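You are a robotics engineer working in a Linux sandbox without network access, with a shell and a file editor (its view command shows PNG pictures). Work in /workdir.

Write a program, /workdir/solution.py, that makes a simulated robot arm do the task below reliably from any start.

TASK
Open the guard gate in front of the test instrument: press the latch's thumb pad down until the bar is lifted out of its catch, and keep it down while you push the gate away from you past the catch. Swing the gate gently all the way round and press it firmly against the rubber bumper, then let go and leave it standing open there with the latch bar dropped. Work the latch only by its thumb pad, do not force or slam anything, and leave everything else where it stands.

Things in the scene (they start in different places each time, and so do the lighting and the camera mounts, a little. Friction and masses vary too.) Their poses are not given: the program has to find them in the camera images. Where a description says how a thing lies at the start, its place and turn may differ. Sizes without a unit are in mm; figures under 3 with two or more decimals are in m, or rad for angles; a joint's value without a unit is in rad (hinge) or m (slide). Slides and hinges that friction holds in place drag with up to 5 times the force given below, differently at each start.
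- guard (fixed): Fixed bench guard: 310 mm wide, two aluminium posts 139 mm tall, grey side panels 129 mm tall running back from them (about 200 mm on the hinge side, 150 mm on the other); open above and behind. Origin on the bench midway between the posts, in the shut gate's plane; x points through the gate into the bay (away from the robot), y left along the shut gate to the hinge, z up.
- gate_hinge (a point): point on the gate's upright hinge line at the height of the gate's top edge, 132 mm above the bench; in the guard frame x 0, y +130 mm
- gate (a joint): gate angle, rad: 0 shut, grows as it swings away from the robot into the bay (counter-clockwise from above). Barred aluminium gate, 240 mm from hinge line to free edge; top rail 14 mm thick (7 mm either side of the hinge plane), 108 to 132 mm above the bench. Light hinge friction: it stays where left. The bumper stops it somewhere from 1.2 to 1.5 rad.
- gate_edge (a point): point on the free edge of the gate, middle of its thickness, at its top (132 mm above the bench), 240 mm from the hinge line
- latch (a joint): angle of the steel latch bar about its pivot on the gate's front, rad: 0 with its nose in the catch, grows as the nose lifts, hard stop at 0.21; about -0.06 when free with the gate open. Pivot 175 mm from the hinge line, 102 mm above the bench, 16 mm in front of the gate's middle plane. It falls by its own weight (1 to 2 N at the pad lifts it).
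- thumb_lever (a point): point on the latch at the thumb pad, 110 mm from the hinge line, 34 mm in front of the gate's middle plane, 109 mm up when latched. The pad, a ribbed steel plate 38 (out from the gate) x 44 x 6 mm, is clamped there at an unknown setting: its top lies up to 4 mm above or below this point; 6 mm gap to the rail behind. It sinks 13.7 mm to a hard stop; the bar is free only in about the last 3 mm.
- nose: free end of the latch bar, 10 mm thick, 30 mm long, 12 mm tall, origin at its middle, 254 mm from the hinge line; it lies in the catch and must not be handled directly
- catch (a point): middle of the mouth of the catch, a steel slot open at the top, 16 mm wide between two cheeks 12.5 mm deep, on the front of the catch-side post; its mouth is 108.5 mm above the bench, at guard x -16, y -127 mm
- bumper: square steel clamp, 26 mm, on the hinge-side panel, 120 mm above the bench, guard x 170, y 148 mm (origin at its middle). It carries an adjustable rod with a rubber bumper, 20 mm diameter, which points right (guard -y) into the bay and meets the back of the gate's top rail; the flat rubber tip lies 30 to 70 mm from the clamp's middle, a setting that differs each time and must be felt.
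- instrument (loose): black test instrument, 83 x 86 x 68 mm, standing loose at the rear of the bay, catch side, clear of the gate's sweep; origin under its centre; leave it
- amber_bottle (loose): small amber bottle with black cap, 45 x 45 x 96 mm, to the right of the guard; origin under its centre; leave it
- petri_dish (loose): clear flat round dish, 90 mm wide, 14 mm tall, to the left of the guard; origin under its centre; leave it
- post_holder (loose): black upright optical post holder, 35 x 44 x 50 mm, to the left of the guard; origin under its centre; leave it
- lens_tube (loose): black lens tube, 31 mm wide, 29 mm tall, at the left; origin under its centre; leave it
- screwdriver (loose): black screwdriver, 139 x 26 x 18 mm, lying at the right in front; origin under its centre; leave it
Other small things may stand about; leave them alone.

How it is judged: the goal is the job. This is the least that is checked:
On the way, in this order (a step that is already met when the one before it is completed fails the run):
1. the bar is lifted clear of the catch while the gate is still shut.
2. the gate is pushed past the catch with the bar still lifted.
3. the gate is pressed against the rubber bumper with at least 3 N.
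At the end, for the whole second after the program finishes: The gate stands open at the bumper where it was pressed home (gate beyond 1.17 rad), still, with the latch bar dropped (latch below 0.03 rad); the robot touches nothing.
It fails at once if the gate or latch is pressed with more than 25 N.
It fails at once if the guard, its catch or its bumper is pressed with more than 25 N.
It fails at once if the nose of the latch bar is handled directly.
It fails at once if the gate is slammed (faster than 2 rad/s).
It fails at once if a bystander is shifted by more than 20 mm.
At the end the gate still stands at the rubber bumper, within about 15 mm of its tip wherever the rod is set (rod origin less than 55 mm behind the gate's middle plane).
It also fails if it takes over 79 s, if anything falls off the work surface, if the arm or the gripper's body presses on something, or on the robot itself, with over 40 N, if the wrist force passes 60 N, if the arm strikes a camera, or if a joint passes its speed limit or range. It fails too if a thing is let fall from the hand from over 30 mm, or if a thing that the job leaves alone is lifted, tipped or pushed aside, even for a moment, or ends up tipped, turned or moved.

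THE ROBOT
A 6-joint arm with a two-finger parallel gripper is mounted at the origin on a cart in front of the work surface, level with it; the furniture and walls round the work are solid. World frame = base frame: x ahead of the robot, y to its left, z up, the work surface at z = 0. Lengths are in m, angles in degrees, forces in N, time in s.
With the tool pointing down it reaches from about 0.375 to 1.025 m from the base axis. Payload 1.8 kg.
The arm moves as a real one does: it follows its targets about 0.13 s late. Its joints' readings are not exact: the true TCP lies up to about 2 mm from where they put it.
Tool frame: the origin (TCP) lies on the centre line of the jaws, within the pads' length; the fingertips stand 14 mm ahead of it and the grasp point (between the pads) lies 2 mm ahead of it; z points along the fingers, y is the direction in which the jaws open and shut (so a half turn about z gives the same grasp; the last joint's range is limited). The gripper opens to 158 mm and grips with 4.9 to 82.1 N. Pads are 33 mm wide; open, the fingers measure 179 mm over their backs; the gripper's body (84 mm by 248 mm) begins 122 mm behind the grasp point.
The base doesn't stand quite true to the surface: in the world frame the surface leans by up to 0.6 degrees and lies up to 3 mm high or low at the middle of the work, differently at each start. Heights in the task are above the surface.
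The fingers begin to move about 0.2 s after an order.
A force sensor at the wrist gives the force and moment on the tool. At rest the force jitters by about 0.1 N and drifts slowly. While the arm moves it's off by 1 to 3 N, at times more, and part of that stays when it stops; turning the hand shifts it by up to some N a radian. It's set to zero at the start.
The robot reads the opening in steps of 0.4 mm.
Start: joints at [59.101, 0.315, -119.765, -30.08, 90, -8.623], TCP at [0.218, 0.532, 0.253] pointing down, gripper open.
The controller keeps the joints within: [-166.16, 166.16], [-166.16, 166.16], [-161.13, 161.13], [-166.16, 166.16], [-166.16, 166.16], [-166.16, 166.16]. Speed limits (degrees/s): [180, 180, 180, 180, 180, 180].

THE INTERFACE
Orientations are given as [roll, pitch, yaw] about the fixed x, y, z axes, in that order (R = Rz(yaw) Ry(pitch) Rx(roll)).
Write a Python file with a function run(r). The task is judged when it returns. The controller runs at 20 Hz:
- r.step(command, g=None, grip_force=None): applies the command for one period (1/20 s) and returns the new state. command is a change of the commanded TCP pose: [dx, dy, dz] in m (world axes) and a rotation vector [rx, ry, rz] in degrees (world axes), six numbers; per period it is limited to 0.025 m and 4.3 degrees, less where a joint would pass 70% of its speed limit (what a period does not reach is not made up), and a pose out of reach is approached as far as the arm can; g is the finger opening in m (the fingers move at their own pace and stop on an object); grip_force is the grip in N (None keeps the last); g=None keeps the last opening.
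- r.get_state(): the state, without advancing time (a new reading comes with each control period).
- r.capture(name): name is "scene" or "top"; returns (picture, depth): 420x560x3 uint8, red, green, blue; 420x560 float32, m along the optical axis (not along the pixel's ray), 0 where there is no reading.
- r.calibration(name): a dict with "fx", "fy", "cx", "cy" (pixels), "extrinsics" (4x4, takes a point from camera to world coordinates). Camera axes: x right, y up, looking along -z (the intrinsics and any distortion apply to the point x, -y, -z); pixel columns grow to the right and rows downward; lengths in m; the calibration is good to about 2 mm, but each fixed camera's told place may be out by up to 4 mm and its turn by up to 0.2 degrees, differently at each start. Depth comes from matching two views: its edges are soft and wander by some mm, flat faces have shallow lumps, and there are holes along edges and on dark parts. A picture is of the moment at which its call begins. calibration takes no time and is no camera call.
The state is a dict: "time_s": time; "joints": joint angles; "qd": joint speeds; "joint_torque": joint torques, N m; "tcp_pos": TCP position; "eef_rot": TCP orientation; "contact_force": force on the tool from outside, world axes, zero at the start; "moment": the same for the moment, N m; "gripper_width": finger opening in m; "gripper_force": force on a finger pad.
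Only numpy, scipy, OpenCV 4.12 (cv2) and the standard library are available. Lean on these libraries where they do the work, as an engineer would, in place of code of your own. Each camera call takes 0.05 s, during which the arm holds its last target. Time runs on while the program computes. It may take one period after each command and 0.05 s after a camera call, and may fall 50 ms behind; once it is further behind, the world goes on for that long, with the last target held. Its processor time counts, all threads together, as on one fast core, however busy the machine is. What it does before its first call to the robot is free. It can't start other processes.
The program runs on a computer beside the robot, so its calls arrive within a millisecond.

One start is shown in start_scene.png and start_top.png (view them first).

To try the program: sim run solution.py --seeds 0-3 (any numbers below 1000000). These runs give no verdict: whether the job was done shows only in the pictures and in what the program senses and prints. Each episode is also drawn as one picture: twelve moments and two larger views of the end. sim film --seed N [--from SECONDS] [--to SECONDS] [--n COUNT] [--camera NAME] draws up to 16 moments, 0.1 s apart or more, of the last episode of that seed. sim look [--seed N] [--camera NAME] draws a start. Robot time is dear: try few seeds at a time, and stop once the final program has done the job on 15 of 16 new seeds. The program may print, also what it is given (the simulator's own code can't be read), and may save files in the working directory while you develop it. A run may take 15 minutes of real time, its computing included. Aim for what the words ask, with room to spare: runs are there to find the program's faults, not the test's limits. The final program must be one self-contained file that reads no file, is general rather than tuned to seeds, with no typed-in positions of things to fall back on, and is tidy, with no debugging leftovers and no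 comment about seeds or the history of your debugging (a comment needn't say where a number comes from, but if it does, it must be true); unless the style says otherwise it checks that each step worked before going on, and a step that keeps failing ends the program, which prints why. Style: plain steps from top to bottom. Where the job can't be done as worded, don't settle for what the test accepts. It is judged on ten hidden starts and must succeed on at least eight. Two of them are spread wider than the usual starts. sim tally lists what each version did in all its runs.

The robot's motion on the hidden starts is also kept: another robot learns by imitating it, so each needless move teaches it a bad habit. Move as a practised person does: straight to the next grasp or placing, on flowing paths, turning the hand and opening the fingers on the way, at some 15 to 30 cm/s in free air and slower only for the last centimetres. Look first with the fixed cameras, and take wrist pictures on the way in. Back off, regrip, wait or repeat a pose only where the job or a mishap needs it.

View /workdir/start_scene.png

View /workdir/start_top.png

```bash
cd /workdir; ls -la; sim --help; sim run --help; sim look --help; sim film --help; python3 -c "import matplotlib; print(1)"; nproc
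```

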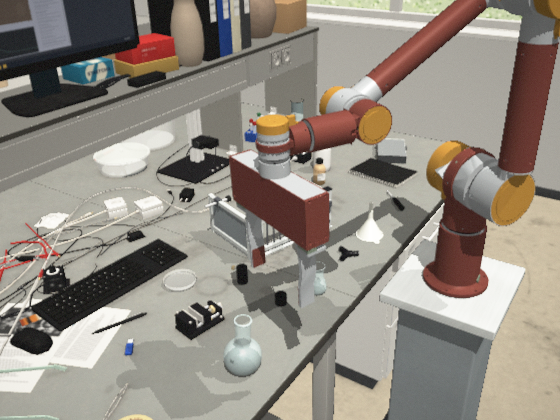

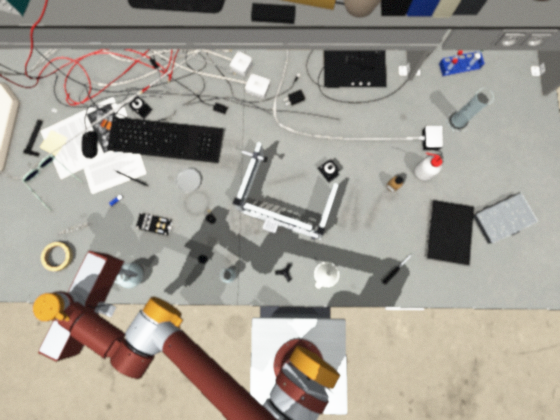

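```text
total 764
drwxr-xr-x  3 agent agent   4096 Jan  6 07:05 .
drwxr-xr-x 23 root  root    4096 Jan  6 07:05 ..
drwxr-xr-x  2 agent agent   4096 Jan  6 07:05 pics
-rw-r--r--  1 agent agent 394255 Jan  1  1970 start_scene.png
-rw-r--r--  1 agent agent 370045 Jan  1  1970 start_top.png
usage: sim [-h] {run,look,film,tally} ...

positional arguments:
  {run,look,film,tally}

options:
  -h, --help            show this help message and exit
usage: sim run [-h] [--seeds SEEDS] [--film] program

positional arguments:
  program

options:
  -h, --help     show this help message and exit
  --seeds SEEDS
  --film
usage: sim look [-h] [--seed SEED] [--camera CAMERA]

options:
  -h, --help       show this help message and exit
  --seed SEED
  --camera CAMERA
usage: sim film [-h] [--seed SEED] [--from START] [--to STOP] [--n N]
                [--camera CAMERA]

options:
  -h, --help       show this help message and exit
  --seed SEED
  --from START
  --to STOP
  --n N
  --camera CAMERA
4
Traceback (most recent call last):
  File "<string>", line 1, in <module>
    import matplotlib; print(1)
    ^^^^^^^^^^^^^^^^^
ModuleNotFoundError: No module named 'matplotlib'
```

```bash
cd /workdir; mkdir -p data; cat > grab.py <<'E'
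import numpy as np, pickle, time, os
def run(r):
    d={}
    for n in ("scene","top"):
        d[n]=[r.capture(n) for _ in range(3)]
        d[n+"_cal"]=r.calibration(n)
    d["state"]=r.get_state()
    k=len(os.listdir("data"))
    pickle.dump(d,open(f"data/s{k}.pkl","wb"))
    print(k,d["state"],d["top_cal"],d["scene_cal"])
E
sim run grab.py --seeds 0; ls data pics; sim tally
```

```text
seed 0: ran (1.6 s)
  peaks (forces smoothed over 0.04 s; joint_speed as a share of its limit): {'wrist_N': 0.71, 'joint_speed': 0.0}
  printed:
    0 {'time_s': 0.3, 'joints': array([  59.10297417,    0.32479641, -120.31762102,  -29.70839253,
             90.00290243,   -8.62366515]), 'qd': array([-0.154506  , -0.05204982,  0.52473083, -0.5190817 , -0.215098  ,
            0.11037611]), 'joint_torque': array([-2.33771490e-02, -3.89586735e+01,  2.34698702e+01, -5.32837704e+00,
           -8.00951571e-03,  1.79280438e-03]), 'tcp_pos': array([0.2144276 , 0.52628043, 0.24570765]), 'eef_rot': array([-179.8570671 ,    0.92302919,   67.727767  ]), 'contact_force': array([-0.25488021, -0.21846384, -0.32307664]), 'moment': array([-0.00259016,  0.00499871,  0.00091279]), 'gripper_force': 0.0, 'gripper_width': 0.157976} {'fx': 398.85466915669383, 'fy': 398.85466915669383, 'cx': 281.3258781808096, 'cy': 200.9889596636943, 'extrinsics': array([[ 0.00400602,  0.98260589, -0.18565997,  0.30756444],
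           [-0.99998742,  0.0033761 , -0.00370892,  0.05822757],
           [-0.0030176 ,  0.1856725 ,  0.98260705,  1.39636288],
           [ 0.        ,  0.        ,  0.        ,  1.        ]])} {'fx': 564.1626323514117, 'fy': 564.1626323514117, 'cx': 279.73700392784514, 'cy': 211.9050646057072, 'extrinsics': array([[-0.84851053,  0.23120195, -0.47599951, -0.296089  ],
           [-0.52855704, -0.41386583,  0.74117645,  1.3006065 ],
           [-0.02563849,  0.88048891,  0.47337294,  0.90775593],
           [ 0.        ,  0.        ,  0.        ,  1.        ]])}
1 run
data:
s0.pkl

pics:
version 1, grab.py: 1 runs, on seeds 0; peak wrist force 1 N, highest fall 0 mm, largest shift of a thing to be left alone 0 mm
The program as it stands hasn't run.
```

```bash
cd /workdir; sim run grab.py --seeds 1-7 | grep -v '^  *\[' | cut -c1-200; ls -la data pics; sim look --seed 0; sim look --seed 0 --camera foo
```

```text
seed 1: ran (1.6 s)
  peaks (forces smoothed over 0.04 s; joint_speed as a share of its limit): {'wrist_N': 0.73, 'joint_speed': 0.0}
  printed:
    3 {'time_s': 0.3, 'joints': array([  59.10651218,    0.32119164, -120.32025008,  -29.70929683,
             90.0043907 ,   -8.62325453]), 'qd': array([ 0.02367286, -0.20866634,  0.33987686, -0.34105786, -0.13455819,
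            0.00141167]), 'joint_torque': array([-2.25013974e-01, -3.85959556e+01,  2.35784831e+01, -5.33060072e+00,
           -2.32618830e-02,  9.83085865e-03]), 'tcp_pos': array([0.21438086, 0.52628461, 0.24572041]), 'eef_rot': array([-179.85588424,    0.92094831,   67.73088925]), 'contact_force': array([-0.13947
seed 2: ran (1.6 s)
  peaks (forces smoothed over 0.04 s; joint_speed as a share of its limit): {'wrist_N': 0.71, 'joint_speed': 0.0}
  printed:
    2 {'time_s': 0.3, 'joints': array([  59.10000329,    0.32356875, -120.31575729,  -29.71162141,
             90.0029523 ,   -8.62558299]), 'qd': array([-0.09482975, -0.19749678,  0.46859016, -0.23950344, -0.01046283,
            0.00724609]), 'joint_torque': array([ 2.54413338e-02, -3.90356348e+01,  2.34280856e+01, -5.31778118e+00,
           -7.95922590e-03, -2.02740503e-03]), 'tcp_pos': array([0.21447236, 0.526299  , 0.24574887]), 'eef_rot': array([-179.85793503,    0.91676815,   67.72669897]), 'contact_force': array([-0.09916
seed 3: ran (1.6 s)
  peaks (forces smoothed over 0.04 s; joint_speed as a share of its limit): {'wrist_N': 2.58, 'joint_speed': 0.01}
  printed:
    1 {'time_s': 0.3, 'joints': array([  59.09526167,    0.61651221, -120.34368836,  -29.70593554,
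             89.99872977,   -8.62384294]), 'qd': array([ 0.10623211, -0.40792772,  1.34061384, -0.92204469, -0.21332866,
           -0.11882952]), 'joint_torque': array([ 2.46643117e-01, -2.50407743e+01,  2.38012665e+01, -5.28134384e+00,
            8.89985125e-03, -2.27242762e-02]), 'tcp_pos': array([0.2142338 , 0.52576816, 0.2425871 ]), 'eef_rot': array([-179.81315347,    1.24027264,   67.72114091]), 'contact_force': array([-0.61309
seed 4: ran (1.6 s)
  peaks (forces smoothed over 0.04 s; joint_speed as a share of its limit): {'wrist_N': 2.57, 'joint_speed': 0.01}
  printed:
    4 {'time_s': 0.3, 'joints': array([  59.10282415,    0.61013743, -120.34587255,  -29.70453795,
             90.00463666,   -8.62380547]), 'qd': array([ 0.13893873, -0.80667623,  1.35385643, -0.77620046, -0.04067506,
            0.00761031]), 'joint_torque': array([-1.56107166e-01, -2.46034180e+01,  2.39591426e+01, -5.29750536e+00,
           -1.43450458e-02, -6.40287461e-03]), 'tcp_pos': array([0.2141284 , 0.52579475, 0.24262361]), 'eef_rot': array([-179.80773323,    1.23662564,   67.72865393]), 'contact_force': array([ 0.07452
seed 5: ran (1.6 s)
  peaks (forces smoothed over 0.04 s; joint_speed as a share of its limit): {'wrist_N': 2.56, 'joint_speed': 0.01}
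  printed:
    5 {'time_s': 0.3, 'joints': array([  59.10197434,    0.61212635, -120.34111077,  -29.7080188 ,
             90.00452819,   -8.62098869]), 'qd': array([-0.05523131, -0.65534358,  1.35280347, -0.98748795, -0.04919408,
            0.07343987]), 'joint_torque': array([-3.44022951e-02, -2.49939134e+01,  2.38085420e+01, -5.26613963e+00,
           -1.14199562e-02, -5.43512985e-03]), 'tcp_pos': array([0.2141667 , 0.52584147, 0.24266213]), 'eef_rot': array([-179.80883913,    1.23046833,   67.72496656]), 'contact_force': array([-0.39766
seed 6: ran (1.6 s)
  peaks (forces smoothed over 0.04 s; joint_speed as a share of its limit): {'wrist_N': 2.55, 'joint_speed': 0.01}
  printed:
    6 {'time_s': 0.3, 'joints': array([  59.10733893,    0.61064992, -120.34416033,  -29.70349835,
             90.00640618,   -8.62412872]), 'qd': array([-0.22176682, -0.47694445,  1.40577975, -1.0649305 , -0.12260538,
            0.01454381]), 'joint_torque': array([-1.98317246e-01, -2.46831012e+01,  2.39243460e+01, -5.29747513e+00,
           -1.99521728e-02,  6.44794806e-03]), 'tcp_pos': array([0.21408408, 0.52582433, 0.24263171]), 'eef_rot': array([-179.80600078,    1.23620089,   67.73349062]), 'contact_force': array([-0.40806
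seed 7: ran (1.6 s)
  peaks (forces smoothed over 0.04 s; joint_speed as a share of its limit): {'wrist_N': 0.7, 'joint_speed': 0.0}
  printed:
    7 {'time_s': 0.3, 'joints': array([  59.10143902,    0.32396423, -120.3170941 ,  -29.70933761,
             90.00293369,   -8.62389396]), 'qd': array([ 0.00424586, -0.14846681,  0.43739096, -0.47986861, -0.21138593,
            0.10806536]), 'joint_torque': array([ 8.89317439e-02, -3.91568621e+01,  2.33963635e+01, -5.31400543e+00,
           -1.32303969e-03,  5.70850842e-04]), 'tcp_pos': array([0.2144469 , 0.52628369, 0.24572417]), 'eef_rot': array([-179.85737811,    0.92074582,   67.72645512]), 'contact_force': array([-0.03861
7 run
data:
total 77224
drwxr-xr-x 2 agent agent    4096 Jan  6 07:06 .
drwxr-xr-x 4 agent agent    4096 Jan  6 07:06 ..
-rw-r--r-- 1 agent agent 9880259 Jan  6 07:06 s0.pkl
-rw-r--r-- 1 agent agent 9880259 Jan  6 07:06 s1.pkl
-rw-r--r-- 1 agent agent 9880259 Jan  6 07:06 s2.pkl
-rw-r--r-- 1 agent agent 9880259 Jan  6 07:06 s3.pkl
-rw-r--r-- 1 agent agent 9880259 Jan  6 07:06 s4.pkl
-rw-r--r-- 1 agent agent 9880259 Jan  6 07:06 s5.pkl
-rw-r--r-- 1 agent agent 9880259 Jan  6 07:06 s6.pkl
-rw-r--r-- 1 agent agent 9880259 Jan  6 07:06 s7.pkl

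pics:
total 8
drwxr-xr-x 2 agent agent 4096 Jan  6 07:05 .
drwxr-xr-x 4 agent agent 4096 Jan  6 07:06 ..
picture: /workdir/pics/look_1.png
refused: cameras: scene, top
```

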